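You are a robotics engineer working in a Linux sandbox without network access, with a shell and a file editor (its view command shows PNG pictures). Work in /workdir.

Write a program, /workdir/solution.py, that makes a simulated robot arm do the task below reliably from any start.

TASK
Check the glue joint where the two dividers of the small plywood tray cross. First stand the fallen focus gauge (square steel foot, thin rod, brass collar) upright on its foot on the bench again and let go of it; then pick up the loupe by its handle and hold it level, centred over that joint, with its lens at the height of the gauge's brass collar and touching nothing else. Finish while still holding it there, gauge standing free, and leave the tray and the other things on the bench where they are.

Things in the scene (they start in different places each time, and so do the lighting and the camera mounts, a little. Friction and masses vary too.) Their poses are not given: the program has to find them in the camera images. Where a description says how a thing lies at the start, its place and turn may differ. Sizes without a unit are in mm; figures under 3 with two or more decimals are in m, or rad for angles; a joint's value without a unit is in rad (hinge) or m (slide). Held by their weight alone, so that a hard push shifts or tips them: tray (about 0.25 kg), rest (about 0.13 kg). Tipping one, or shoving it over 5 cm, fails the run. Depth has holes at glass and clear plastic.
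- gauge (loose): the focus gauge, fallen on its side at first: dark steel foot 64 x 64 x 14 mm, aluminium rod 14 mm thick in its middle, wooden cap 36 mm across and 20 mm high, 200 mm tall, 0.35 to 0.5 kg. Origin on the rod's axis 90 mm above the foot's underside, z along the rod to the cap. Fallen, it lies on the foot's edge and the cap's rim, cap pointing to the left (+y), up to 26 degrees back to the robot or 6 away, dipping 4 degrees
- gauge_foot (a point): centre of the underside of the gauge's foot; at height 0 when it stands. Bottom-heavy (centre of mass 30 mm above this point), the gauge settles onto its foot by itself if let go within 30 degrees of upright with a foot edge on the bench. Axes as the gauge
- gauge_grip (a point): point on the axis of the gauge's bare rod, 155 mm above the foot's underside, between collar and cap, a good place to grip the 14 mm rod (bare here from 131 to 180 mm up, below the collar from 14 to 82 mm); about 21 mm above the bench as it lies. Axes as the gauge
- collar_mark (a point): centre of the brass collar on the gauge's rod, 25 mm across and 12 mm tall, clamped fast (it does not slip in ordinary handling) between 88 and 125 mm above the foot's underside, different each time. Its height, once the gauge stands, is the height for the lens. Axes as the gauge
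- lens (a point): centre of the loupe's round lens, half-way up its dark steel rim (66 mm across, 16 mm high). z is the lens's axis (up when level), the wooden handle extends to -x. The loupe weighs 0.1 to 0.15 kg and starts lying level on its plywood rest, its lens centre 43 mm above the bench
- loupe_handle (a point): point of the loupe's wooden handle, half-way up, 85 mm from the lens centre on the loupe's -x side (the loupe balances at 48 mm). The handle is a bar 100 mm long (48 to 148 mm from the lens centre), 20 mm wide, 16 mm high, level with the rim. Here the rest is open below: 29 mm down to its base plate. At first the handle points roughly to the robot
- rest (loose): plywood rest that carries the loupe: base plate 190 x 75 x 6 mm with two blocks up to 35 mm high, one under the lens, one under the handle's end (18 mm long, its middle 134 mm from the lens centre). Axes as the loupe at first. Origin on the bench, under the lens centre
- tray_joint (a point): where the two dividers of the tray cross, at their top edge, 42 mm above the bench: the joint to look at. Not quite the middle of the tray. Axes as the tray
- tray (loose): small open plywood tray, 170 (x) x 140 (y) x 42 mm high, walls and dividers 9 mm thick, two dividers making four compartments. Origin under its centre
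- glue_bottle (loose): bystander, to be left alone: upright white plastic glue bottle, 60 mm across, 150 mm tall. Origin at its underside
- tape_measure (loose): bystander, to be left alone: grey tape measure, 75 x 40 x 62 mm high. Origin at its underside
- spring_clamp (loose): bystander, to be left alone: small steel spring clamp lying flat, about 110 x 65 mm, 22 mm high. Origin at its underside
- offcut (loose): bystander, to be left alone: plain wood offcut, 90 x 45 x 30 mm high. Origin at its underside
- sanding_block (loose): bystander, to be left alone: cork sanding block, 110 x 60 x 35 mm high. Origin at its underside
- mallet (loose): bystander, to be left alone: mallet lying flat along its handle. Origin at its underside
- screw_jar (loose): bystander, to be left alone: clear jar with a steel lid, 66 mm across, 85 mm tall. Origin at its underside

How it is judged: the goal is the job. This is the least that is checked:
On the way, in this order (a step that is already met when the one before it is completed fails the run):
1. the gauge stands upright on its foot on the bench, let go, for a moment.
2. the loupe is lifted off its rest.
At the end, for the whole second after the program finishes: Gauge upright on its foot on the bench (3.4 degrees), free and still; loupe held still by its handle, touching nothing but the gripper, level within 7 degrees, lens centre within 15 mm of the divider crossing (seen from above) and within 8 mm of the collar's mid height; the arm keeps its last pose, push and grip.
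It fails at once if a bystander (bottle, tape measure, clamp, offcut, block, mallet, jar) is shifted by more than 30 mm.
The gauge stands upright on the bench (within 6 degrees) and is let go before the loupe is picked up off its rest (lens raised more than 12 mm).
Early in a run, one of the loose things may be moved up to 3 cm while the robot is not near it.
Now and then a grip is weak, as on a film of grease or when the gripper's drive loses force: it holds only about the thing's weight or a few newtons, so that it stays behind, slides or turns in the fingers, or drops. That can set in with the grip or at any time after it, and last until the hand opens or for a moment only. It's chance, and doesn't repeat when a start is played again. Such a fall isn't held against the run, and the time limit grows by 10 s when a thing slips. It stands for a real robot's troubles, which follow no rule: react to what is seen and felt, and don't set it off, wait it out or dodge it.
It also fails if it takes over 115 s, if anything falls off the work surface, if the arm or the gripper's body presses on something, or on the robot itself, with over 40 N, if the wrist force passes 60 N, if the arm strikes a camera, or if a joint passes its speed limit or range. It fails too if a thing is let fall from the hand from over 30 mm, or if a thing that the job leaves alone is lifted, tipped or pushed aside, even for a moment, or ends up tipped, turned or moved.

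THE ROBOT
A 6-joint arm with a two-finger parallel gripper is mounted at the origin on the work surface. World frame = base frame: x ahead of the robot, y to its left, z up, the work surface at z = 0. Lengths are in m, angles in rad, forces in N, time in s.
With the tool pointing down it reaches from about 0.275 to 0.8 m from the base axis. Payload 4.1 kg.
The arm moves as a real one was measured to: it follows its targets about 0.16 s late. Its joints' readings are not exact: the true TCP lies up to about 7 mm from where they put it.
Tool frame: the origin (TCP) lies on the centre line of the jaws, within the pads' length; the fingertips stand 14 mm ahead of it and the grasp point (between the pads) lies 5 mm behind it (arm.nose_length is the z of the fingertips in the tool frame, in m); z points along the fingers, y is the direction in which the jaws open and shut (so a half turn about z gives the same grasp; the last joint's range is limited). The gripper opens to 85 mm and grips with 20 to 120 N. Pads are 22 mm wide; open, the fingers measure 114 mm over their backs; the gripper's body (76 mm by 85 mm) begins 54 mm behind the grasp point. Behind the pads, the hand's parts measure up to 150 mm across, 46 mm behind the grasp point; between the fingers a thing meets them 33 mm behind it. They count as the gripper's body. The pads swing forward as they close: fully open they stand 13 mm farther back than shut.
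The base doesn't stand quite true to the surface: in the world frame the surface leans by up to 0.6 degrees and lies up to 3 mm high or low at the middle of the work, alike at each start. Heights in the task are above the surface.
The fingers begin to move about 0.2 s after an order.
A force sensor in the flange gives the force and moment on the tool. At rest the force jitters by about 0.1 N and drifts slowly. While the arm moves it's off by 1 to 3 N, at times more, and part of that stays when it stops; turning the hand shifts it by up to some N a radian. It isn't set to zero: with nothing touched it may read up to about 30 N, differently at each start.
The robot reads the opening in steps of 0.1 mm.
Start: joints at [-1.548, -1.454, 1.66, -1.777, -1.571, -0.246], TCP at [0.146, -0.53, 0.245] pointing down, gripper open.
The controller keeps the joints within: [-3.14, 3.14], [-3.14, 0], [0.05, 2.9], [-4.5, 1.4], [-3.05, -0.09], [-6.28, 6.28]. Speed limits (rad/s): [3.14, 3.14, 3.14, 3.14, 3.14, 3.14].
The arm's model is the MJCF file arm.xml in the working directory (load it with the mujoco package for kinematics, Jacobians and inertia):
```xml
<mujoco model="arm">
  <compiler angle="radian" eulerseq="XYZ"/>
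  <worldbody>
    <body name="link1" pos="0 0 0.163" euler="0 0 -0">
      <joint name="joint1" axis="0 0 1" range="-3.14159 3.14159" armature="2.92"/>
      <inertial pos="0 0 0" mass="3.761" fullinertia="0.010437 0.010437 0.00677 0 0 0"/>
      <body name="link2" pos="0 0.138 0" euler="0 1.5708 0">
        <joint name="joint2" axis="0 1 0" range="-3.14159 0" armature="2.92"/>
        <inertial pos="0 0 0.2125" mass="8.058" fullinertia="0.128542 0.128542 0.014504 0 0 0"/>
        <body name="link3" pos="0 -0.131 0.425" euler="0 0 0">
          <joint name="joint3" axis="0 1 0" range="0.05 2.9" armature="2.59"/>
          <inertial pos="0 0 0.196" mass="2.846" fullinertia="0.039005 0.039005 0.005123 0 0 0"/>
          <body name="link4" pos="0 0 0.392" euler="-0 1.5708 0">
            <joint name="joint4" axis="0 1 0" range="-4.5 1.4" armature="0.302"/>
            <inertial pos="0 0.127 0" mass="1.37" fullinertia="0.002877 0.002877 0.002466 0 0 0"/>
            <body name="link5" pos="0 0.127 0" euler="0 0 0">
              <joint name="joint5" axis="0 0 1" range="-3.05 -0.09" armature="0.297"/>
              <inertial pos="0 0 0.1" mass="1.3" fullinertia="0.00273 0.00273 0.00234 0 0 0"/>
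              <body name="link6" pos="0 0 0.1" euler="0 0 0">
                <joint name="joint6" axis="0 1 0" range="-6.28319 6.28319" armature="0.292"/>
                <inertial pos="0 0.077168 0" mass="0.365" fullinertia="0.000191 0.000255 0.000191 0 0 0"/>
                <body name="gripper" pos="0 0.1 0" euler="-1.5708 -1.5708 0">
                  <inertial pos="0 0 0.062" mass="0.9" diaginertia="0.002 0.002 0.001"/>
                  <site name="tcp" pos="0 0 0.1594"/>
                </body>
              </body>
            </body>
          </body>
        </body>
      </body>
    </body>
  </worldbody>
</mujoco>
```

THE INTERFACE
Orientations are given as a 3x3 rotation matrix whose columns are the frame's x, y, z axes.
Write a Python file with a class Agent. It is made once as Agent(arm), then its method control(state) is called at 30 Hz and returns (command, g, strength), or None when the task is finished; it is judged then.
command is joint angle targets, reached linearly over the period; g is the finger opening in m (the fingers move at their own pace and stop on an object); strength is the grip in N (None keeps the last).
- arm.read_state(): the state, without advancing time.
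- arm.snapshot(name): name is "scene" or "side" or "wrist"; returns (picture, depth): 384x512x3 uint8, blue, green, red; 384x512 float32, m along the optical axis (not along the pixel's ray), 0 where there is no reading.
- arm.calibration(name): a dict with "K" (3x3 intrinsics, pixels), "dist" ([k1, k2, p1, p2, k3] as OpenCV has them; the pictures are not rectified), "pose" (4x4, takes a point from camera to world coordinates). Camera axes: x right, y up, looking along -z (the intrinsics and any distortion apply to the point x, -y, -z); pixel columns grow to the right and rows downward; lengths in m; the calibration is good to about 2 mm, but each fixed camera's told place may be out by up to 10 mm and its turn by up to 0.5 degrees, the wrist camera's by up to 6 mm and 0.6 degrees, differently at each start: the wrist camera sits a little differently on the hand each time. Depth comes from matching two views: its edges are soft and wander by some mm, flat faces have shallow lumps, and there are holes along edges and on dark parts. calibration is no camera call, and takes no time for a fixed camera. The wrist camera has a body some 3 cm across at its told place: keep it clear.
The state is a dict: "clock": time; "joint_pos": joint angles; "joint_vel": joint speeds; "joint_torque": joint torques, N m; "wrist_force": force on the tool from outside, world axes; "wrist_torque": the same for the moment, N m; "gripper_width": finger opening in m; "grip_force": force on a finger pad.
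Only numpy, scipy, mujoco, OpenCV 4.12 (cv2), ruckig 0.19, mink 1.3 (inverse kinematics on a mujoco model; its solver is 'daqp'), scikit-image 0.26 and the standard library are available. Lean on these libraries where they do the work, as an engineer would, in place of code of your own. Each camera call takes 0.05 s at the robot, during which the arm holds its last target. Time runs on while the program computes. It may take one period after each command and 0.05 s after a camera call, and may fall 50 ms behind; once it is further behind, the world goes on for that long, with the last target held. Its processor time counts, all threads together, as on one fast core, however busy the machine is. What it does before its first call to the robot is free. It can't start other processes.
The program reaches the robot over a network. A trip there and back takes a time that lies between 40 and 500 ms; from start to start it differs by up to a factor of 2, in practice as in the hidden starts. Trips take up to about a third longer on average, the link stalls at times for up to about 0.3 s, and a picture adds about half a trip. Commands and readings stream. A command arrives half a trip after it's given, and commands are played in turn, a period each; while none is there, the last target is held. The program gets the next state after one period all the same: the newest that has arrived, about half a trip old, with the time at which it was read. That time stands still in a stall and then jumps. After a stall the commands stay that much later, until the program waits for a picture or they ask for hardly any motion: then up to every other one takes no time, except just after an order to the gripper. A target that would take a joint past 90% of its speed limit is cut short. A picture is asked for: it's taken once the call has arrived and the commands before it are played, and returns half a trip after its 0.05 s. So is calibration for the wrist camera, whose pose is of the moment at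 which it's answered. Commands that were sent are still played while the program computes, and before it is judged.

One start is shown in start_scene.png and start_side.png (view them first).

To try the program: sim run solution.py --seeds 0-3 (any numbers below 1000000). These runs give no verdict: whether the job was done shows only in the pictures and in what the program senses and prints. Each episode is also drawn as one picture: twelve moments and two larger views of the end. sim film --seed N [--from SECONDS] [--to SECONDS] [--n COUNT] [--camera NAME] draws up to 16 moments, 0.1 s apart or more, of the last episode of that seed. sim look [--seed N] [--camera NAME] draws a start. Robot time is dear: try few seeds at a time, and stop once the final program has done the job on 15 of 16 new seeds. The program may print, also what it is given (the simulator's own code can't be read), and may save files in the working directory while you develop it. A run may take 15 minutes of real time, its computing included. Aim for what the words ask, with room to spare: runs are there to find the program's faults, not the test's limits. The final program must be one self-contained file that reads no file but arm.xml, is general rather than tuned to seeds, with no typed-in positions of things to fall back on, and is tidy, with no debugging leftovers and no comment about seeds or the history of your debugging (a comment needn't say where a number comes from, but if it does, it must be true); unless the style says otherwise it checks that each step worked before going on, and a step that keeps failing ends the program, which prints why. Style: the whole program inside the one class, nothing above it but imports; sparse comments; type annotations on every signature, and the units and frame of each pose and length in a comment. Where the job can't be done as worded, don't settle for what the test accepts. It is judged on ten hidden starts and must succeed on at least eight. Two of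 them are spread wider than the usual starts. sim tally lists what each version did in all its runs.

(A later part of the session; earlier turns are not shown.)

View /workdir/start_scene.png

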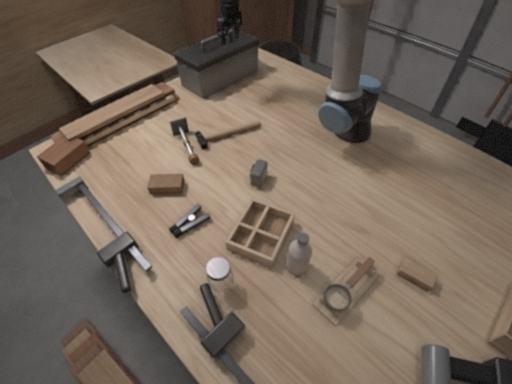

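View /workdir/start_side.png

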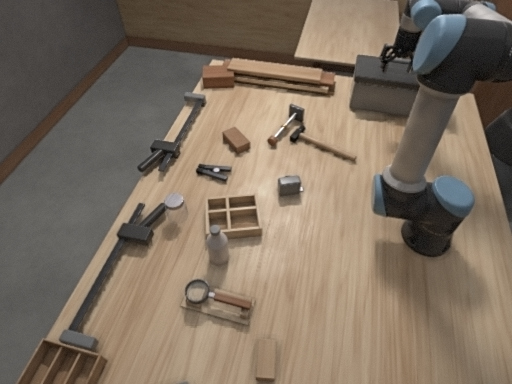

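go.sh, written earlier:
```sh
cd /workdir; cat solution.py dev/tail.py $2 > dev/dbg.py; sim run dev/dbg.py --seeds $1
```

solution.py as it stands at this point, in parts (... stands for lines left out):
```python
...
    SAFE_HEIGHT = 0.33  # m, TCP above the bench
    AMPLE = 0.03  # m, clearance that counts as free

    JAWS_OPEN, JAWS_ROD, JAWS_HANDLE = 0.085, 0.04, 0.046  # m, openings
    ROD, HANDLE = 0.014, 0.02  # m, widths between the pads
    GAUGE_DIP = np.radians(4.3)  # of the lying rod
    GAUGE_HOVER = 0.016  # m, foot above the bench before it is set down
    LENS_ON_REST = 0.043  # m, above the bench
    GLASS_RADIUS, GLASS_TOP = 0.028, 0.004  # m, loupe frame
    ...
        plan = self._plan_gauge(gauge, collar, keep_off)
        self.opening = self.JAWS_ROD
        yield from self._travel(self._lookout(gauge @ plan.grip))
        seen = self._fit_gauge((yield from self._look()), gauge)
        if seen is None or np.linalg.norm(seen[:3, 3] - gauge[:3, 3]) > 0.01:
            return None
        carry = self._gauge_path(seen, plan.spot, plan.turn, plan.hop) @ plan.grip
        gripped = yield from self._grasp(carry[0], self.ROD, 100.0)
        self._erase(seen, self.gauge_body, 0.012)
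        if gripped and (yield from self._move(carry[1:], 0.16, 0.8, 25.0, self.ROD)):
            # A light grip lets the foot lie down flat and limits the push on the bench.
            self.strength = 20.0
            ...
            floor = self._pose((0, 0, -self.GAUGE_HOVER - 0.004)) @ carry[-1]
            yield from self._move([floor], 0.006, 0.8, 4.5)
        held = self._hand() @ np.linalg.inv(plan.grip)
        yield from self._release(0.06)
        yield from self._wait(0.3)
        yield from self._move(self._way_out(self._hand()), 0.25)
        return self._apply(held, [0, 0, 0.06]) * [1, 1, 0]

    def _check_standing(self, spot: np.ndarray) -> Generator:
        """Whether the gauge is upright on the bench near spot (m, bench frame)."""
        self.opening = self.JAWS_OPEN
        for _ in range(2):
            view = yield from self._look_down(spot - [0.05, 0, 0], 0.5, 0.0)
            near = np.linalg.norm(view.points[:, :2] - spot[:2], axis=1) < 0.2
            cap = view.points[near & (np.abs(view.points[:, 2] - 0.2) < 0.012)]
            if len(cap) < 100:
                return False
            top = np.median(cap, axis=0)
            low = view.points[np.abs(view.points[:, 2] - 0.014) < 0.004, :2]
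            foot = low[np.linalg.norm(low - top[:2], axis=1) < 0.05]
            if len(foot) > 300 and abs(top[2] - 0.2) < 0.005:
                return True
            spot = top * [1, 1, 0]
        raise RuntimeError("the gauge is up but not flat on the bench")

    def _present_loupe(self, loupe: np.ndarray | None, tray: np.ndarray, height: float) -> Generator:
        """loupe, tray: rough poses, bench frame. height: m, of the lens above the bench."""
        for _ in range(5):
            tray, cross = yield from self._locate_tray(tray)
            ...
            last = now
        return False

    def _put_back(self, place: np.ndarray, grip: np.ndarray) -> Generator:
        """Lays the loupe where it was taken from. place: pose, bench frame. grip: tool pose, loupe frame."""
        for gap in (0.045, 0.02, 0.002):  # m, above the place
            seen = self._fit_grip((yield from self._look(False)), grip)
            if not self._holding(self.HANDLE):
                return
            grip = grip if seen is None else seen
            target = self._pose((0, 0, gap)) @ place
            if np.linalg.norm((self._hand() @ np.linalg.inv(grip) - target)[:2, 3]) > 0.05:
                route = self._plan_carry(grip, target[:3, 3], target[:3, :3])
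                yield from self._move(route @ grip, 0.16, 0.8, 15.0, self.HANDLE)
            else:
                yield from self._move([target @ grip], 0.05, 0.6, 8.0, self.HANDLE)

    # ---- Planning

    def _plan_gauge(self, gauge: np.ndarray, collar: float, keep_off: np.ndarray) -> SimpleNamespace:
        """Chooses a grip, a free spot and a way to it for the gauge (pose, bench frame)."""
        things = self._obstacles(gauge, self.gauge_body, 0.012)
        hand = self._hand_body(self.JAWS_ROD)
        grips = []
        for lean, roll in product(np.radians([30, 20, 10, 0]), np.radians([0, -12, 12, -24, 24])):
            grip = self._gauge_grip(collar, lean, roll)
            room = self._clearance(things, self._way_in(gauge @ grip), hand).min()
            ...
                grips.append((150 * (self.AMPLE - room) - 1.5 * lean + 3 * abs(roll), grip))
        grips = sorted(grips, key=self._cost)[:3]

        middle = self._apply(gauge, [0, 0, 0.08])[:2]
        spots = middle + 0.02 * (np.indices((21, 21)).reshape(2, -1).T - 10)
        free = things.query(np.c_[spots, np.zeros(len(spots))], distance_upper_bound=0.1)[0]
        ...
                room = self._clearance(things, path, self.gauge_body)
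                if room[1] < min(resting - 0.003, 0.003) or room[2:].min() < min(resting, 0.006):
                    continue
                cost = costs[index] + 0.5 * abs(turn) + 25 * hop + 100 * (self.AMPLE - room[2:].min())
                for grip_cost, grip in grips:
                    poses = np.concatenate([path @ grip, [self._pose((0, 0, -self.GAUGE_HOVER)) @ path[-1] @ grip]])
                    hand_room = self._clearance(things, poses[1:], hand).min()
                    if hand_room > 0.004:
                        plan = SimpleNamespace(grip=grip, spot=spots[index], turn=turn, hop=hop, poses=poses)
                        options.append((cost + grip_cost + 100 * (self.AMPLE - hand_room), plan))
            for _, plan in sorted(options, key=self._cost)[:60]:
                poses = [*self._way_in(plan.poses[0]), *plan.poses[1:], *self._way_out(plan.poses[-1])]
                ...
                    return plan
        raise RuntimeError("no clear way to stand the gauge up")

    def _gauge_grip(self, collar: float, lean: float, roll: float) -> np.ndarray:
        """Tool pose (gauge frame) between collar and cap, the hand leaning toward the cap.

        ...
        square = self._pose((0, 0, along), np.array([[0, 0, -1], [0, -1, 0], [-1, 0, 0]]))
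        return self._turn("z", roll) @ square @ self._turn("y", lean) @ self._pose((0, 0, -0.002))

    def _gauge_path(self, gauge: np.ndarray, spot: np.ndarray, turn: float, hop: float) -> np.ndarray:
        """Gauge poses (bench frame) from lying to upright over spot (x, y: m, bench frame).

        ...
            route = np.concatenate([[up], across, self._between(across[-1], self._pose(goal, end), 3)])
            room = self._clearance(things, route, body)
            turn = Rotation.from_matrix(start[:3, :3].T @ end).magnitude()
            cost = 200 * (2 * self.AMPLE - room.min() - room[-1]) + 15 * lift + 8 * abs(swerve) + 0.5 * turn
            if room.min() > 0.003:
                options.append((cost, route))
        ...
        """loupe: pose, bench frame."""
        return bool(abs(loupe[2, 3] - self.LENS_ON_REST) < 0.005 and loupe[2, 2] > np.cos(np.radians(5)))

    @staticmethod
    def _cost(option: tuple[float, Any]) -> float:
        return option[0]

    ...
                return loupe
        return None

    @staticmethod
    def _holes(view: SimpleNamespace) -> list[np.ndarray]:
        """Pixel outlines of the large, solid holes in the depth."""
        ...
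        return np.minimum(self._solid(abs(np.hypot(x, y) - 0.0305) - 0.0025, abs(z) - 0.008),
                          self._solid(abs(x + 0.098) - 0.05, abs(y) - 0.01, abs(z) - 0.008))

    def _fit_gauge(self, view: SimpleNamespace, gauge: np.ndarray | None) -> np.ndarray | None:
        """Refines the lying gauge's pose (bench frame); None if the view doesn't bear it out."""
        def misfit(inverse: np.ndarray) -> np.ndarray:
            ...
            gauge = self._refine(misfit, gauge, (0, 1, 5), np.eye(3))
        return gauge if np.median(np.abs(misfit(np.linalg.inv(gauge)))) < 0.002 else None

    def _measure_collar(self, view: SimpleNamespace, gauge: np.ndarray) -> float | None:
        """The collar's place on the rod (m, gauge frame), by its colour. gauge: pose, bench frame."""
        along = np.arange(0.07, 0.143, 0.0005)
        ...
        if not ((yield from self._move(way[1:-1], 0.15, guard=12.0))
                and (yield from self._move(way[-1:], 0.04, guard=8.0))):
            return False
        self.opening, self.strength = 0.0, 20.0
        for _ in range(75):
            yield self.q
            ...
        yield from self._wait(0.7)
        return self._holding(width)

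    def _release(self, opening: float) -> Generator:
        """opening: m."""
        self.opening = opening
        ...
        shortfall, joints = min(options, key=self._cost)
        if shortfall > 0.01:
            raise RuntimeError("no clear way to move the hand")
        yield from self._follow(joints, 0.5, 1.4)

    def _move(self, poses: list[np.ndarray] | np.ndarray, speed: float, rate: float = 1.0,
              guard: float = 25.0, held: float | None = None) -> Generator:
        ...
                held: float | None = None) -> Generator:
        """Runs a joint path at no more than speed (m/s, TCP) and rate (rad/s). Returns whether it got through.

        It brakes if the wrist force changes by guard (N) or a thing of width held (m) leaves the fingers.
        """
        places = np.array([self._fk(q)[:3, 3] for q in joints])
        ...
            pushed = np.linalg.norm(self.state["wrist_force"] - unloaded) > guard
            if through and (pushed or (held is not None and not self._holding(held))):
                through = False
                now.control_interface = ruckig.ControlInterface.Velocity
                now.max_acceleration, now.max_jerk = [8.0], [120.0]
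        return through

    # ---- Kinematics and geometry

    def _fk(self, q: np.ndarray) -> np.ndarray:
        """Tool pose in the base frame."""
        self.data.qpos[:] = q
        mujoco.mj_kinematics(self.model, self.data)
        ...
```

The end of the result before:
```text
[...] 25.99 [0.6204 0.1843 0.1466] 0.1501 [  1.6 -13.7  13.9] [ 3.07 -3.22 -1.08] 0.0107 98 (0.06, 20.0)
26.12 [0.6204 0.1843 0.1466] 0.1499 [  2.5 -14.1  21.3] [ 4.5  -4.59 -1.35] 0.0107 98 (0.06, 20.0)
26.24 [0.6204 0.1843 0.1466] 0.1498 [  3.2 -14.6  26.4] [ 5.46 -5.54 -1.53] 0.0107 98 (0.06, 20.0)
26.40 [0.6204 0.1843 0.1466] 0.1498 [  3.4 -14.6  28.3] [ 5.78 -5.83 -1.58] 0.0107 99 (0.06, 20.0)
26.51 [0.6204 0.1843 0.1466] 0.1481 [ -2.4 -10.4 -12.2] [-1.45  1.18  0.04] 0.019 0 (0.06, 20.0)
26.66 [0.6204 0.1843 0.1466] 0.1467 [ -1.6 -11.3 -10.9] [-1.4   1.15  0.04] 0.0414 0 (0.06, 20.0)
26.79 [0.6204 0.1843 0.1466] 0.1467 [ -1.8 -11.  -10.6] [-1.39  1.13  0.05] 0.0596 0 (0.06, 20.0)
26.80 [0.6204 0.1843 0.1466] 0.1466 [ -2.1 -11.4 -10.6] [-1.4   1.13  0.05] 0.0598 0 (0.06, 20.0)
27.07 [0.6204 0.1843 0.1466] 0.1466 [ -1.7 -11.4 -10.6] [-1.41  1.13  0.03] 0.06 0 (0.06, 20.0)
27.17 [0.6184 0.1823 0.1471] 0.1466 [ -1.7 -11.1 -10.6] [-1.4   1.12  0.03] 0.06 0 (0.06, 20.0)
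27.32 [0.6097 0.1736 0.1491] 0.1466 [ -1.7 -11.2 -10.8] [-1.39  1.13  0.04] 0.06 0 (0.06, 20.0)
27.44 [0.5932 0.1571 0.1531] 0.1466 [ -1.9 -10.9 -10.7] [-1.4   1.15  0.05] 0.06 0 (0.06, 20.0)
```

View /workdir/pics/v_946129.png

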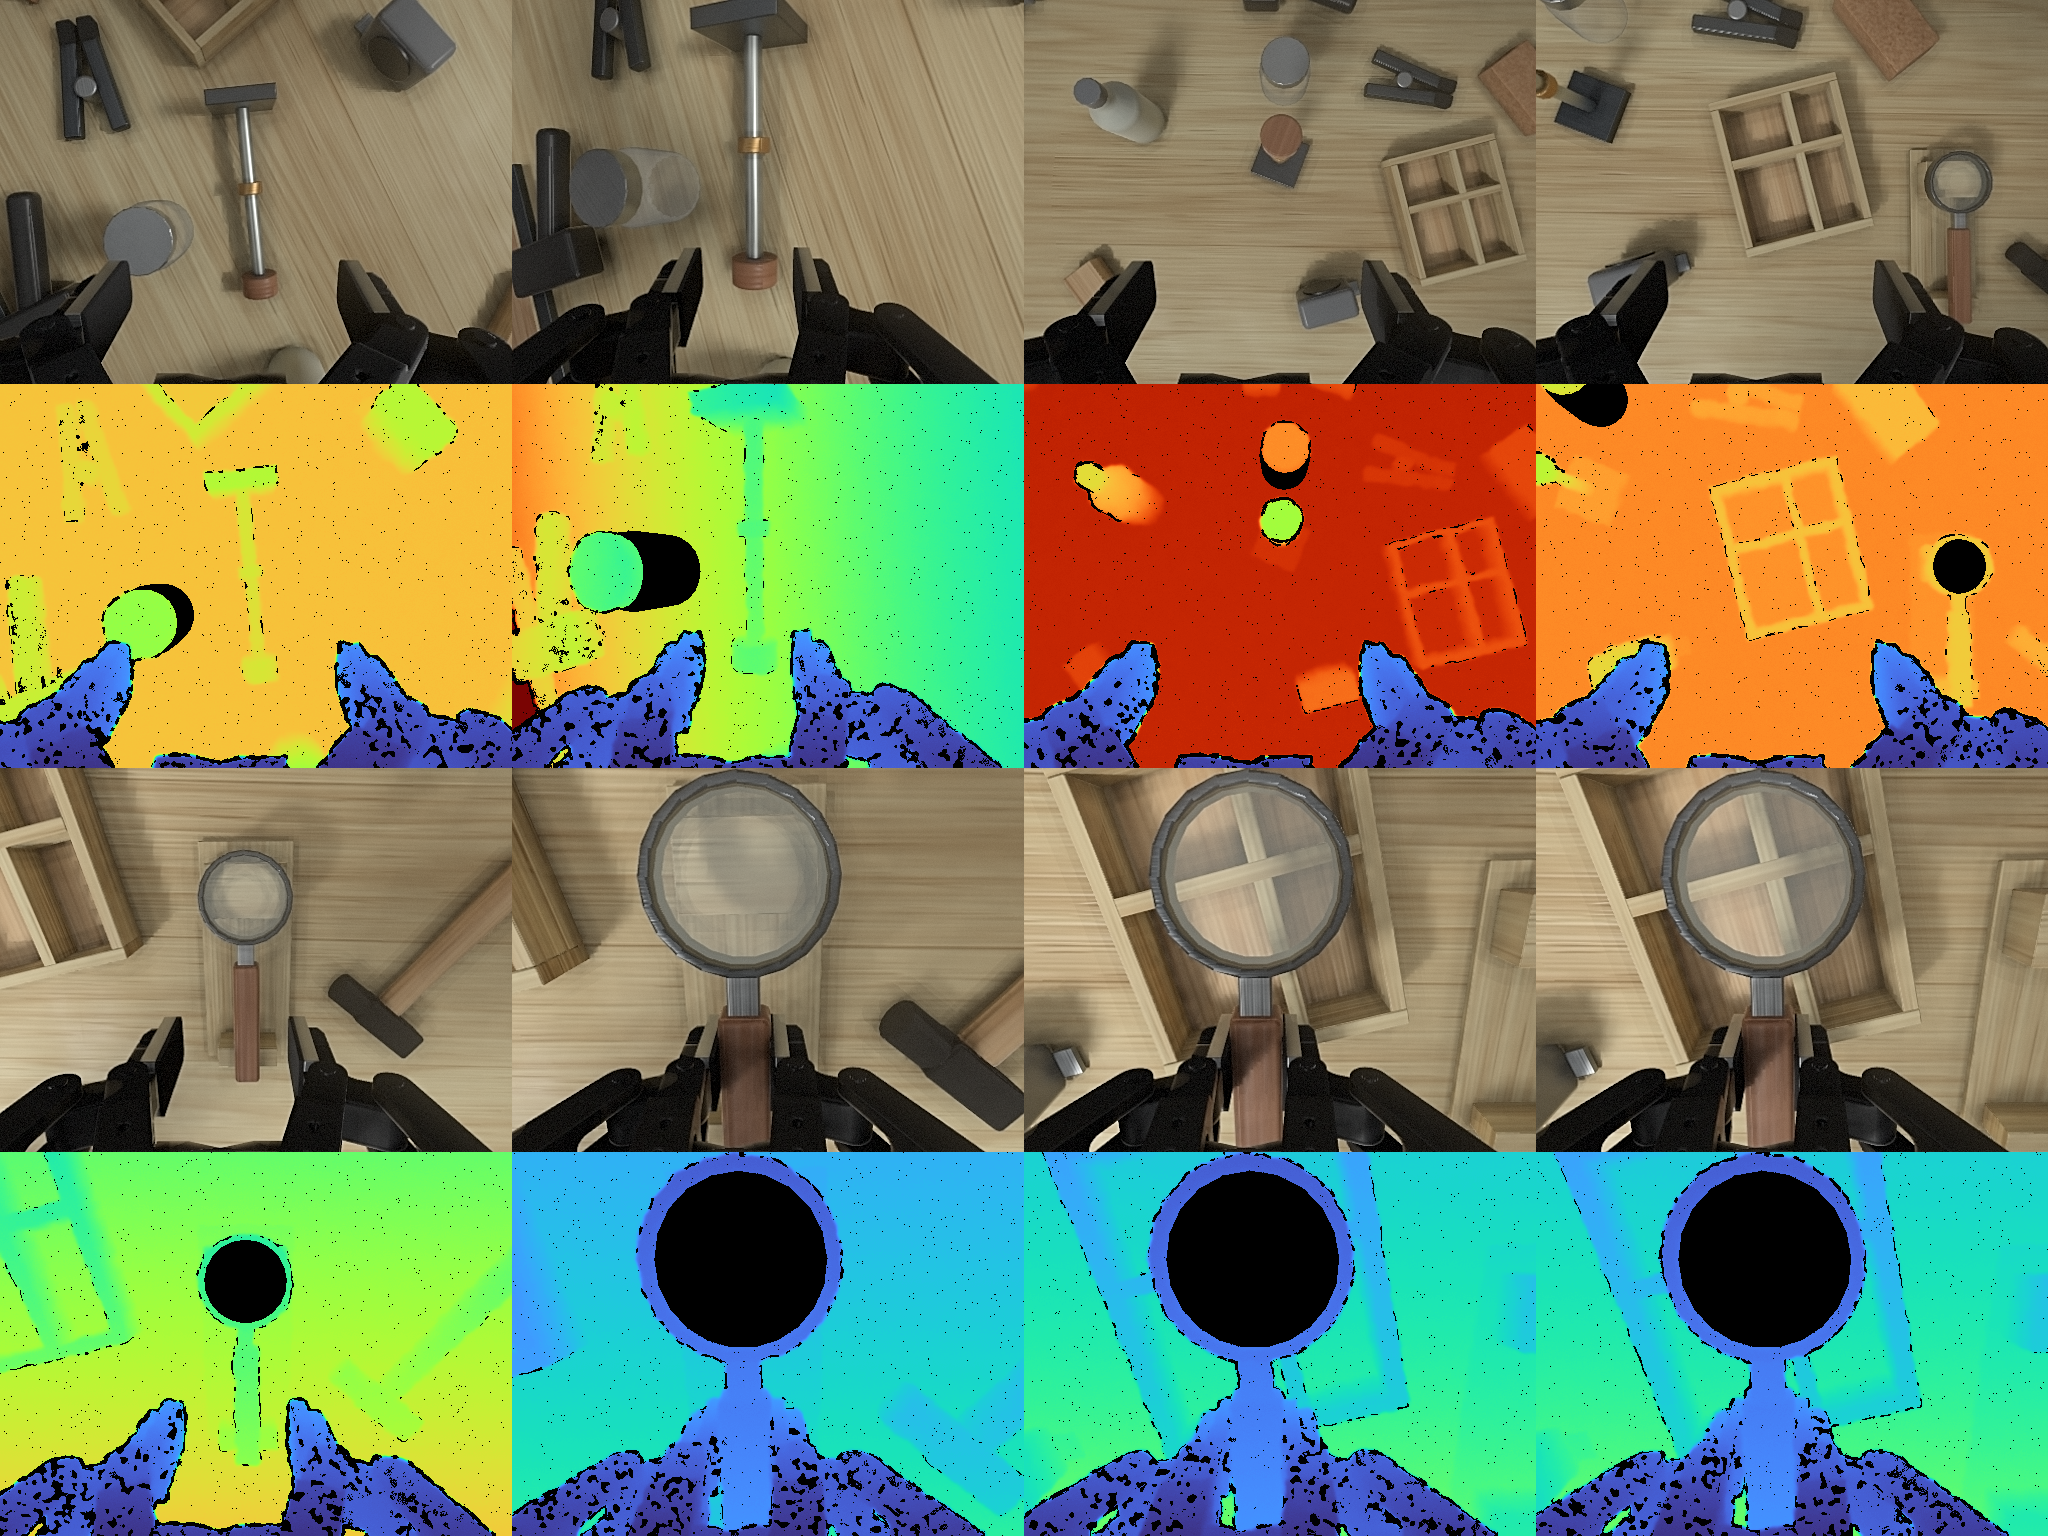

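```bash
cd /workdir; cat > dev/ed.py <<'E'
s=open('/workdir/solution.py').read()
def R(a,b):
    global s
    assert s.count(a)==1,(s.count(a),a)
    s=s.replace(a,b)
def between(a,b,new):
    global s
    i=s.index(a);j=s.index(b,i);s=s[:i]+new+s[j:]
def save(): open('/workdir/solution.py','w').write(s)
E
cat > dev/e1.py <<'E'
from ed import *
R("0.085, 0.04, 0.046","0.085, 0.032, 0.046")
R("GAUGE_HOVER = 0.016","GAUGE_HOVER = 0.014")
R("seen = self._fit_gauge((yield from self._look()), gauge)","view = yield from self._look()\n        seen = self._fit_gauge(view, gauge)")
between("        if gripped and (yield from self._move(carry[1:]","        yield from self._release(0.06)",
'''        if gripped and (yield from self._move(carry[1:], 0.16, 0.8, 28.0, self.ROD)):
            # The arm is stiff and the link slow, so the bench is felt for at a crawl.
            yield from self._wait(0.7)
            floor = self._pose((0, 0, -self.GAUGE_HOVER - 0.004)) @ carry[-1]
            yield from self._move([floor], 0.0025, guard=4.0, held=self.ROD)
            self.heights[self._footprint(self._pose((*plan.spot, 0)), self.gauge_body[-1:], 0.005)] = 0.2
        held = self._hand() @ np.linalg.inv(plan.grip)
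''')
between("    def _check_standing","    def _present_loupe",
'''    def _check_standing(self, spot: np.ndarray) -> Generator:
        """Whether the gauge is upright on the bench near spot (m, bench frame)."""
        self.opening = self.JAWS_OPEN
        for offset in ((-0.07, 0, 0), (-0.03, 0.07, 0), (-0.03, -0.07, 0)):  # m, bench frame
            view = yield from self._look_down(spot + offset, 0.5, 0.0)
            near = np.linalg.norm(view.points[:, :2] - spot[:2], axis=1) < 0.2
            cap = view.points[near & (np.abs(view.points[:, 2] - 0.2) < 0.012)]
            if len(cap) < 100:
                return False
            spot = np.median(cap, axis=0) * [1, 1, 0]
            guesses = [self._pose(spot) @ self._turn("z", a) for a in np.radians(np.arange(0, 90, 10))]
            foot = view.points[(view.points[:, 2] > 0.01) & (np.linalg.norm(view.points - spot, axis=1) < 0.05)]
            covered = [np.sum(self._gauge_shape(self._apply(np.linalg.inv(pose), foot)) < 0.002) for pose in guesses]
            gauge = self._fit_gauge(view, guesses[np.argmax(covered)], range(6))
            if gauge is not None and gauge[2, 2] > np.cos(np.radians(3)) and abs(gauge[2, 3]) < 0.005:
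                return True
        raise RuntimeError("the gauge is up but not flat on the bench")

''')
between("    def _fit_gauge","    def _measure_collar",
'''    def _fit_gauge(self, view: SimpleNamespace, gauge: np.ndarray | None, free: Any = (0, 1, 5)) -> np.ndarray | None:
        """Refines the gauge's pose (bench frame); None if the view doesn't bear it out."""
        def misfit(inverse: np.ndarray) -> np.ndarray:
            return self._gauge_shape(self._apply(inverse, points))

        if gauge is None:
            return None
        for margin in (0.012, 0.005):  # m
            points = self._near(view, gauge, self._gauge_shape, margin)
            if len(points) < 300:
                return None
            gauge = self._refine(misfit, gauge, free, np.eye(3))
        local = self._apply(np.linalg.inv(gauge), points)
        on_cap = (local[:, 2] > 0.18) & (np.hypot(local[:, 0], local[:, 1]) > 0.012)
        return gauge if on_cap.sum() > 40 and np.median(np.abs(self._gauge_shape(local))) < 0.002 else None

''')
between("        for lean, roll in product","        middle = self._apply(gauge",
'''        for lean, roll in product(np.radians([30, 20, 10, 0]), np.radians([0, -10, 10, -20, 20])):
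            grip = self._gauge_grip(gauge, collar, lean, roll)
            if grip is None:
                continue
            room = self._clearance(things, self._way_in(gauge @ grip), hand).min()
            if room > 0.0:
                grips.append((self._crowding(room) - 1.5 * lean + 3 * abs(roll), grip))
        grips = sorted(grips, key=self._cost)[:4]

''')
R("100 * (self.AMPLE - room[2:].min())","self._crowding(room[2:].min())")
R("100 * (self.AMPLE - hand_room)","self._crowding(hand_room)")
R("if hand_room > 0.004:","if hand_room > 0.002:")
R("cost = 200 * (2 * self.AMPLE - room.min() - room[-1]) + 15 * lift + 8 * abs(swerve) + 0.5 * turn",
  "cost = self._crowding(room.min()) + self._crowding(room[-1]) + 15 * lift + 8 * abs(swerve) + 0.5 * turn")
between("    def _gauge_grip","    def _gauge_path",
'''    def _gauge_grip(self, gauge: np.ndarray, collar: float, lean: float, roll: float) -> np.ndarray | None:
        """Tool pose (gauge frame) between collar and cap, or None if the fingertips would graze the bench.

        Leaning the hand toward the cap keeps the wrist high once the rod is upright.
        gauge: pose, bench frame. collar: m, gauge frame.
        """
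        along = max(0.148, (collar + 0.182) / 2)  # m, gauge frame
        square = self._pose((0, 0, along), np.array([[0, 0, -1], [0, -1, 0], [-1, 0, 0]]))
        half = self.JAWS_ROD / 2 + 0.0075
        tips = list(product((-0.011, 0.011), (-half, half), [self.arm.nose_length]))  # m, tool frame
        for ahead in np.arange(0.002, 0.0085, 0.001):  # m, rod ahead of the TCP
            grip = self._turn("z", roll) @ square @ self._turn("y", lean) @ self._pose((0, 0, -ahead))
            if self._apply(gauge @ grip, tips)[:, 2].min() > 0.004:
                return grip
        return None

''')
R('''    @staticmethod
    def _cost(''','''    def _crowding(self, room: float) -> float:
        """Cost of passing things with this clearance (m)."""
        return 5 * (1 - room / self.AMPLE) ** 2

    @staticmethod
    def _cost(''')
between("    def _put_back","    # ---- Planning",
'''    def _put_back(self, place: np.ndarray, grip: np.ndarray) -> Generator:
        """Lays the loupe where it was taken from. place: pose, bench frame. grip: tool pose, loupe frame."""
        away = np.linalg.norm((self._hand() - place @ grip)[:2, 3]) > 0.02
        if away:
            yield from self._move([self._pose((0, 0, 0.05)) @ self._hand()], 0.1, held=self.HANDLE)
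        for gap in (0.04, 0.003) if away else (0.003,):  # m, above the place
            seen = self._fit_grip((yield from self._look(False)), grip)
            if not self._holding(self.HANDLE):
                return
            grip = grip if seen is None else seen
            target = self._pose((0, 0, gap)) @ place
            if gap > 0.01:
                route = self._plan_carry(grip, target[:3, 3], target[:3, :3])
                yield from self._move(route @ grip, 0.16, 0.8, 15.0, self.HANDLE)
            else:
                yield from self._move([target @ grip], 0.02, 0.4, 6.0, self.HANDLE)

''')
between("        self.opening, self.strength = 0.0, 20.0","    def _release",
'''        ajar = self.opening
        for _ in range(3):
            self.opening, self.strength = 0.0, 20.0
            for _ in range(75):
                yield self.q
                if self.state["gripper_width"] < width + 0.003:
                    break
            self.strength = force
            yield from self._wait(0.7)
            for _ in range(20):
                if self.state["grip_force"] > force / 2:
                    return self._holding(width)
                yield self.q
            if not self._holding(width):
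                break
            print("The grip is weak: gripping again")
            yield from self._release(ajar)
        return False

''')
R("        yield from self._follow(joints, 0.5, 1.4)\n",'''        if not (yield from self._follow(joints, 0.5, 1.4)):
            raise RuntimeError("the hand ran into something")
''')
R("It brakes if the wrist force changes by guard (N) or a thing of width held (m) leaves the fingers.",
  "If the wrist force changes by guard (N) it backs off to where that was felt. If a thing of\n        width held (m) leaves the fingers it brakes.")
R('''                now.control_interface = ruckig.ControlInterface.Velocity
                now.max_acceleration, now.max_jerk = [8.0], [120.0]
''','''                now.max_acceleration, now.max_jerk = [8.0], [120.0]
                if pushed:
                    past = np.linspace(0, now.current_position[0], 400)
                    now.target_position = [past[np.linalg.norm(path(past) - self.state["joint_pos"], axis=1).argmin()]]
                else:
                    now.control_interface = ruckig.ControlInterface.Velocity
''')
save()
E
python3 dev/e1.py && bash dev/go.sh 1-6
```

```text
seed 1: ran (52.73 s, 3.09 s of it while the program computed)
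  peaks (forces smoothed over 0.04 s; joint_speed as a share of its limit): {'wrist_N': 13.48, 'joint_speed': 0.44}
  printed:
      8.4 match_loupe: p[ 0.5335 -0.2211  0.043 ] x[1.    0.013 0.   ] z[0. 0. 1.]
     13.6 fit_gauge: p[0.5934 0.093  0.033 ] x[0.027 0.07  0.997] z[ 0.36   0.93  -0.075]
     13.6 measure_collar: 0.09375000000000001
     13.6 plan_gauge: spot[0.6222 0.1674] turn 0 hop 0.0 grip p[ 0.0037 -0.0007  0.1494] x[ 0.337 -0.059 -0.94 ] z[-0.925  0.163 -0.342]
     15.8 fit_gauge: p[0.5939 0.0929 0.033 ] x[0.027 0.07  0.997] z[ 0.358  0.931 -0.075]
     19.7 grasp: True w 0.0106 gf 98
     30.3 move: False w 0.0106 gf 98
     33.3 raise_gauge: [0.6223 0.1674 0.    ]
     35.9 fit_gauge: p[0.6217 0.1635 0.0009] x[0.343 0.939 0.017] z[-0.023 -0.009  1.   ]
     35.9 check_standing: True
     37.9 fit_tray: p[ 0.5517 -0.0467  0.    ] x[0.969 0.246 0.   ] z[0. 0. 1.]
     37.9 locate_tray: p[ 0.5517 -0.0467  0.    ] x[0.969 0.246 0.   ] z[0. 0. 1.] | [ 0.0135 -0.0118]
     40.1 match_loupe: p[ 0.5332 -0.2236  0.043 ] x[ 1.    -0.012  0.   ] z[0. 0. 1.]
     44.2 grasp: True w 0.0190 gf 59
     45.9 fit_grip: p[-0.0679 -0.0005 -0.003 ] x[ 1.    -0.    -0.001] z[-0.001 -0.    -1.   ] w 0.0190 gf 59
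     45.9 plan_carry: route top 0.095 end p[ 0.5677 -0.0548  0.0937] x[ 1.    -0.012 -0.   ] z[-0. -0.  1.]
     49.0 fit_grip: p[-0.0679 -0.0005 -0.003 ] x[ 1.    -0.    -0.001] z[-0.001 -0.    -1.   ] w 0.0190 gf 59
     49.0 fit_tray: p[ 0.5535 -0.0462  0.    ] x[0.969 0.247 0.   ] z[0. 0. 1.]
     50.0 fit_grip: p[-0.0679 -0.0005 -0.0031] x[ 1.    -0.    -0.001] z[-0.001 -0.    -1.   ] w 0.0190 gf 59
     50.0 fit_tray: p[ 0.5533 -0.0464  0.    ] x[0.969 0.247 0.   ] z[0. 0. 1.]
     50.0 carry_loupe: True
    Done: gauge standing, lens held over the joint 94 mm above the bench
    key 946129 mount [0.0018 0.0041 0.0019] clock 49.3167
seed 2: ran (50.51 s, 3.48 s of it while the program computed)
  peaks (forces smoothed over 0.04 s; joint_speed as a share of its limit): {'wrist_N': 7.33, 'joint_speed': 0.44}
  printed:
      7.2 match_loupe: p[ 0.5903 -0.231   0.043 ] x[ 0.956 -0.294  0.   ] z[0. 0. 1.]
     12.1 fit_gauge: p[0.6421 0.1953 0.033 ] x[-0.014  0.074  0.997] z[-0.182  0.98  -0.075]
     12.1 measure_collar: 0.12375000000000004
     12.1 plan_gauge: spot[0.6076 0.2537] turn 0 hop 0.0 grip p[0.0017 0.     0.1539] x[ 0.5    0.    -0.866] z[-0.866  0.    -0.5  ]
     14.4 fit_gauge: p[0.643  0.1961 0.033 ] x[-0.014  0.074  0.997] z[-0.189  0.979 -0.075]
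     18.1 grasp: True w 0.0107 gf 98
     28.9 move: False w 0.0107 gf 98
     31.5 raise_gauge: [0.6076 0.2537 0.    ]
     33.4 fit_gauge: p[ 0.6128  0.2496 -0.    ] x[0.985 0.173 0.005] z[-0.005  0.003  1.   ]
     33.4 check_standing: True
     35.3 fit_tray: p[0.594  0.0359 0.    ] x[ 0.976 -0.216  0.   ] z[0. 0. 1.]
     35.3 locate_tray: p[0.594  0.0359 0.    ] x[ 0.976 -0.216  0.   ] z[0. 0. 1.] | [ 0.0148 -0.0107]
     37.3 match_loupe: p[ 0.5883 -0.2302  0.043 ] x[ 0.95  -0.313  0.   ] z[0. 0. 1.]
     41.2 grasp: True w 0.0189 gf 59
     42.8 fit_grip: p[-0.0671 -0.0006 -0.0017] x[1. 0. 0.] z[ 0. -0. -1.] w 0.0189 gf 58
     42.8 plan_carry: route top 0.124 end p[0.6061 0.0223 0.1238] x[ 0.95  -0.313  0.   ] z[0. 0. 1.]
     46.3 fit_grip: p[-0.0671 -0.0005 -0.0017] x[ 1.  0. -0.] z[-0. -0. -1.] w 0.0189 gf 58
     46.3 fit_tray: p[0.5965 0.0368 0.    ] x[ 0.978 -0.21   0.   ] z[0. 0. 1.]
     47.5 fit_grip: p[-0.0671 -0.0006 -0.0017] x[1.    0.    0.001] z[ 0.001 -0.    -1.   ] w 0.0189 gf 58
     47.5 fit_tray: p[0.5955 0.0368 0.    ] x[ 0.979 -0.204  0.   ] z[0. 0. 1.]
     48.2 fit_grip: p[-0.0672 -0.0006 -0.0017] x[ 1.  0. -0.] z[-0. -0. -1.] w 0.0189 gf 58
     48.2 fit_tray: p[0.5957 0.0367 0.    ] x[ 0.979 -0.203  0.   ] z[0. 0. 1.]
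     48.2 carry_loupe: True
    Done: gauge standing, lens held over the joint 124 mm above the bench
    key 931457 mount [ 0.0041 -0.0008  0.0002] clock 47.825
seed 3: ran (58.25 s, 3.23 s of it while the program computed)
  peaks (forces smoothed over 0.04 s; joint_speed as a share of its limit): {'wrist_N': 10.41, 'joint_speed': 0.44}
  printed:
      8.4 match_loupe: p[ 0.5326 -0.2319  0.043 ] x[ 0.98  -0.198  0.   ] z[0. 0. 1.]
     13.9 fit_gauge: p[0.5086 0.2729 0.033 ] x[0.003 0.075 0.997] z[ 0.046  0.996 -0.075]
     13.9 measure_collar: 0.09875000000000005
     13.9 plan_gauge: spot[0.5122 0.3526] turn 0 hop 0.0 grip p[0.0017 0.     0.149 ] x[ 0.5    0.    -0.866] z[-0.866  0.    -0.5  ]
     16.1 fit_gauge: p[0.5087 0.2732 0.033 ] x[0.003 0.075 0.997] z[ 0.043  0.996 -0.075]
    The grip is weak: gripping again
     22.8 grasp: True w 0.0107 gf 98
     33.7 move: False w 0.0107 gf 98
     36.6 raise_gauge: [0.5123 0.3526 0.    ]
     39.0 fit_gauge: p[ 0.5133  0.351  -0.    ] x[ 0.999 -0.049  0.016] z[-0.016 -0.004  1.   ]
     39.0 check_standing: True
     41.4 fit_tray: p[ 0.6791 -0.0126  0.    ] x[ 0.944 -0.33   0.   ] z[0. 0. 1.]
     41.4 locate_tray: p[ 0.6791 -0.0126  0.    ] x[ 0.944 -0.33   0.   ] z[0. 0. 1.] | [ 0.0136 -0.0113]
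     43.6 match_loupe: p[ 0.5326 -0.2339  0.043 ] x[ 0.974 -0.224  0.   ] z[0. 0. 1.]
     47.7 grasp: True w 0.0189 gf 59
     49.5 fit_grip: p[-0.0677 -0.0003 -0.0016] x[ 1.    -0.    -0.001] z[-0.001 -0.    -1.   ] w 0.0189 gf 59
     49.5 plan_carry: route top 0.099 end p[ 0.6882 -0.0278  0.0988] x[ 0.974 -0.224  0.   ] z[ 0. -0.  1.]
     53.1 fit_grip: p[-0.0677 -0.0003 -0.0015] x[ 1. -0. -0.] z[-0. -0. -1.] w 0.0189 gf 59
     53.1 fit_tray: p[ 0.6821 -0.0131  0.    ] x[ 0.944 -0.33   0.   ] z[0. 0. 1.]
     54.6 fit_grip: p[-0.0677 -0.0003 -0.0016] x[1.    0.    0.001] z[ 0.001 -0.    -1.   ] w 0.0189 gf 59
     54.6 fit_tray: p[ 0.6823 -0.0132  0.    ] x[ 0.945 -0.327  0.   ] z[0. 0. 1.]
     55.5 fit_grip: p[-0.0677 -0.0003 -0.0016] x[1.    0.    0.001] z[ 0.001 -0.    -1.   ] w 0.0189 gf 59
     55.5 fit_tray: p[ 0.6825 -0.0132  0.    ] x[ 0.945 -0.327  0.   ] z[0. 0. 1.]
     55.5 carry_loupe: True
    Done: gauge standing, lens held over the joint 99 mm above the bench
    key 949771 mount [-0.001  -0.0002  0.0034] clock 54.9167
seed 4: ran (54.18 s, 3.07 s of it while the program computed)
  peaks (forces smoothed over 0.04 s; joint_speed as a share of its limit): {'wrist_N': 10.99, 'joint_speed': 0.44}
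  printed:
      8.1 match_loupe: p[ 0.6139 -0.3286  0.043 ] x[ 0.939 -0.344  0.   ] z[0. 0. 1.]
     13.5 fit_gauge: p[0.5062 0.2407 0.033 ] x[0.023 0.071 0.997] z[ 0.305  0.949 -0.075]
     13.5 measure_collar: 0.12425000000000004
     13.5 plan_gauge: spot[0.5306 0.3367] turn 0 hop 0.0 grip p[0.0017 0.     0.1541] x[ 0.5    0.    -0.866] z[-0.866  0.    -0.5  ]
     15.8 fit_gauge: p[0.5072 0.2405 0.033 ] x[0.022 0.072 0.997] z[ 0.299  0.951 -0.075]
     19.6 grasp: True w 0.0108 gf 98
     30.4 move: False w 0.0107 gf 98
     33.2 raise_gauge: [0.5307 0.3367 0.    ]
     35.5 fit_gauge: p[0.532  0.333  0.0005] x[ 0.319  0.948 -0.   ] z[-0.     0.001  1.   ]
     35.5 check_standing: True
     37.6 fit_tray: p[0.5586 0.1106 0.    ] x[0.97  0.242 0.   ] z[0. 0. 1.]
     37.6 locate_tray: p[0.5586 0.1106 0.    ] x[0.97  0.242 0.   ] z[0. 0. 1.] | [ 0.0131 -0.0118]
     40.1 match_loupe: p[ 0.6146 -0.3298  0.043 ] x[ 0.93  -0.366  0.   ] z[0. 0. 1.]
     44.2 grasp: True w 0.0189 gf 59
     45.9 fit_grip: p[-0.0675 -0.0006 -0.0021] x[ 1.    -0.    -0.002] z[-0.002 -0.    -1.   ] w 0.0189 gf 59
     45.9 plan_carry: route top 0.124 end p[0.5742 0.1024 0.1243] x[ 0.93  -0.366  0.   ] z[ 0. -0.  1.]
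     50.6 fit_grip: p[-0.0676 -0.0006 -0.0023] x[1.    0.    0.001] z[ 0.001 -0.    -1.   ] w 0.0189 gf 59
     50.6 fit_tray: p[0.559  0.1105 0.    ] x[0.97  0.241 0.   ] z[0. 0. 1.]
     51.5 fit_grip: p[-0.0676 -0.0006 -0.0021] x[ 1.     0.    -0.003] z[-0.003 -0.    -1.   ] w 0.0189 gf 59
     51.5 fit_tray: p[0.559  0.1105 0.    ] x[0.97  0.241 0.   ] z[0. 0. 1.]
     51.5 carry_loupe: True
    Done: gauge standing, lens held over the joint 124 mm above the bench
    key 972831 mount [-0.0015  0.0001 -0.0041] clock 50.9583
seed 5: ran (53.37 s, 2.27 s of it while the program computed)
  peaks (forces smoothed over 0.04 s; joint_speed as a share of its limit): {'wrist_N': 9.84, 'joint_speed': 0.44}
  printed:
      7.5 match_loupe: p[0.5715 0.3777 0.043 ] x[ 0.965 -0.264  0.   ] z[0. 0. 1.]
     12.0 fit_gauge: p[ 0.5561 -0.4839  0.033 ] x[-0.002  0.075  0.997] z[-0.028  0.997 -0.075]
     12.0 measure_collar: 0.10275000000000004
     12.0 plan_gauge: spot[ 0.5339 -0.3842] turn -30 hop 0.0 grip p[ 0.0043 -0.0008  0.1505] x[ 0.492 -0.087 -0.866] z[-0.853  0.15  -0.5  ]
     14.4 fit_gauge: p[ 0.5549 -0.4824  0.033 ] x[-0.002  0.075  0.997] z[-0.021  0.997 -0.075]
     18.2 grasp: True w 0.0103 gf 99
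     28.8 move: False w 0.0103 gf 99
     31.4 raise_gauge: [ 0.5339 -0.3843  0.    ]
     33.9 fit_gauge: p[ 0.5341 -0.3865 -0.0005] x[ 0.462  0.887 -0.011] z[0.004 0.01  1.   ]
     33.9 check_standing: True
     36.3 fit_tray: p[0.6801 0.0178 0.    ] x[ 0.996 -0.095  0.   ] z[0. 0. 1.]
     36.3 locate_tray: p[0.6801 0.0178 0.    ] x[ 0.996 -0.095  0.   ] z[0. 0. 1.] | [ 0.0145 -0.0119]
     38.6 match_loupe: p[0.568  0.3776 0.043 ] x[ 0.955 -0.297  0.   ] z[0. 0. 1.]
     42.5 grasp: True w 0.0189 gf 59
     44.2 fit_grip: p[-0.0675 -0.0002 -0.0013] x[ 1.    -0.    -0.003] z[-0.003 -0.    -1.   ] w 0.0189 gf 59
     44.2 plan_carry: route top 0.133 end p[0.6933 0.0045 0.1028] x[ 0.955 -0.297  0.   ] z[ 0. -0.  1.]
     48.9 fit_grip: p[-0.0675 -0.0002 -0.0013] x[ 1.    -0.    -0.003] z[-0.003 -0.    -1.   ] w 0.0189 gf 59
     48.9 fit_tray: p[0.6828 0.0167 0.    ] x[ 0.995 -0.095  0.   ] z[0. 0. 1.]
     50.2 fit_grip: p[-0.0675 -0.0002 -0.0012] x[ 1.     0.    -0.003] z[-0.003 -0.    -1.   ] w 0.0189 gf 59
     50.2 fit_tray: p[0.6825 0.0168 0.    ] x[ 0.995 -0.096  0.   ] z[0. 0. 1.]
     51.0 fit_grip: p[-0.0675 -0.0002 -0.0013] x[ 1.    -0.    -0.002] z[-0.002 -0.    -1.   ] w 0.0189 gf 59
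     51.0 fit_tray: p[0.6827 0.0167 0.    ] x[ 0.996 -0.094  0.   ] z[0. 0. 1.]
     51.0 carry_loupe: True
    Done: gauge standing, lens held over the joint 103 mm above the bench
    key 974321 mount [-0.0047 -0.0013 -0.0019] clock 50.4833
seed 6: ran (52.05 s, 2.03 s of it while the program computed)
  peaks (forces smoothed over 0.04 s; joint_speed as a share of its limit): {'wrist_N': 15.03, 'joint_speed': 0.44}
  printed:
      8.0 match_loupe: p[0.519  0.2995 0.043 ] x[0.972 0.236 0.   ] z[0. 0. 1.]
     12.2 fit_gauge: p[ 0.4765 -0.298   0.033 ] x[-0.005  0.075  0.997] z[-0.065  0.995 -0.075]
     12.2 measure_collar: 0.09000000000000002
     12.2 plan_gauge: spot[ 0.4713 -0.2184] turn -30 hop 0.0 grip p[0.0071 0.0026 0.1507] x[ 0.321  0.117 -0.94 ] z[-0.883 -0.321 -0.342]
     14.3 fit_gauge: p[ 0.4758 -0.2985  0.033 ] x[-0.005  0.075  0.997] z[-0.065  0.995 -0.075]
     18.2 grasp: True w 0.0102 gf 99
     27.7 move: False w 0.0101 gf 98
     30.5 raise_gauge: [ 0.4713 -0.2185  0.    ]
     32.8 fit_gauge: p[ 0.4732 -0.2115  0.0007] x[0.423 0.906 0.006] z[-0.023  0.004  1.   ]
     32.8 check_standing: True
     35.1 fit_tray: p[0.552  0.1043 0.    ] x[0.962 0.274 0.   ] z[0. 0. 1.]
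     35.1 locate_tray: p[0.552  0.1043 0.    ] x[0.962 0.274 0.   ] z[0. 0. 1.] | [ 0.0138 -0.0118]
     37.1 match_loupe: p[0.5193 0.2976 0.043 ] x[0.973 0.23  0.   ] z[0. 0. 1.]
     41.2 grasp: True w 0.0190 gf 59
     42.9 fit_grip: p[-0.0677 -0.0004 -0.0028] x[ 1.     0.    -0.001] z[-0.001 -0.    -1.   ] w 0.0189 gf 59
     42.9 plan_carry: route top 0.095 end p[0.5685 0.0967 0.09  ] x[ 0.973  0.23  -0.   ] z[-0.  0.  1.]
     46.1 fit_grip: p[-0.0677 -0.0004 -0.0027] x[ 1.     0.    -0.001] z[-0.001 -0.    -1.   ] w 0.0189 gf 59
     46.1 fit_tray: p[0.5538 0.1038 0.    ] x[0.962 0.273 0.   ] z[0. 0. 1.]
     47.0 fit_grip: p[-0.0677 -0.0004 -0.0028] x[ 1.     0.    -0.001] z[-0.001 -0.    -1.   ] w 0.0189 gf 59
     47.0 fit_tray: p[0.5538 0.104  0.    ] x[0.961 0.276 0.   ] z[0. 0. 1.]
     48.6 fit_grip: p[-0.0677 -0.0004 -0.0027] x[ 1.     0.    -0.002] z[-0.002 -0.    -1.   ] w 0.0189 gf 59
     48.6 fit_tray: p[0.5538 0.1041 0.    ] x[0.962 0.273 0.   ] z[0. 0. 1.]
     49.4 fit_grip: p[-0.0677 -0.0004 -0.0028] x[ 1.    -0.    -0.001] z[-0.001 -0.    -1.   ] w 0.0189 gf 59
     49.4 fit_tray: p[0.5536 0.1041 0.    ] x[0.962 0.273 0.   ] z[0. 0. 1.]
     49.4 carry_loupe: True
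    Done: gauge standing, lens held over the joint 90 mm above the bench
    key 963284 mount [-0.0003 -0.0018  0.0051] clock 48.8833
seed 1 drawn, picture: /workdir/pics/film_24_1.png
seed 2 drawn, picture: /workdir/pics/film_24_2.png
seed 3 drawn, picture: /workdir/pics/film_24_3.png
seed 4 drawn, picture: /workdir/pics/film_24_4.png
seed 5 drawn, picture: /workdir/pics/film_24_5.png
seed 6 drawn, picture: /workdir/pics/film_24_6.png
6 run
```

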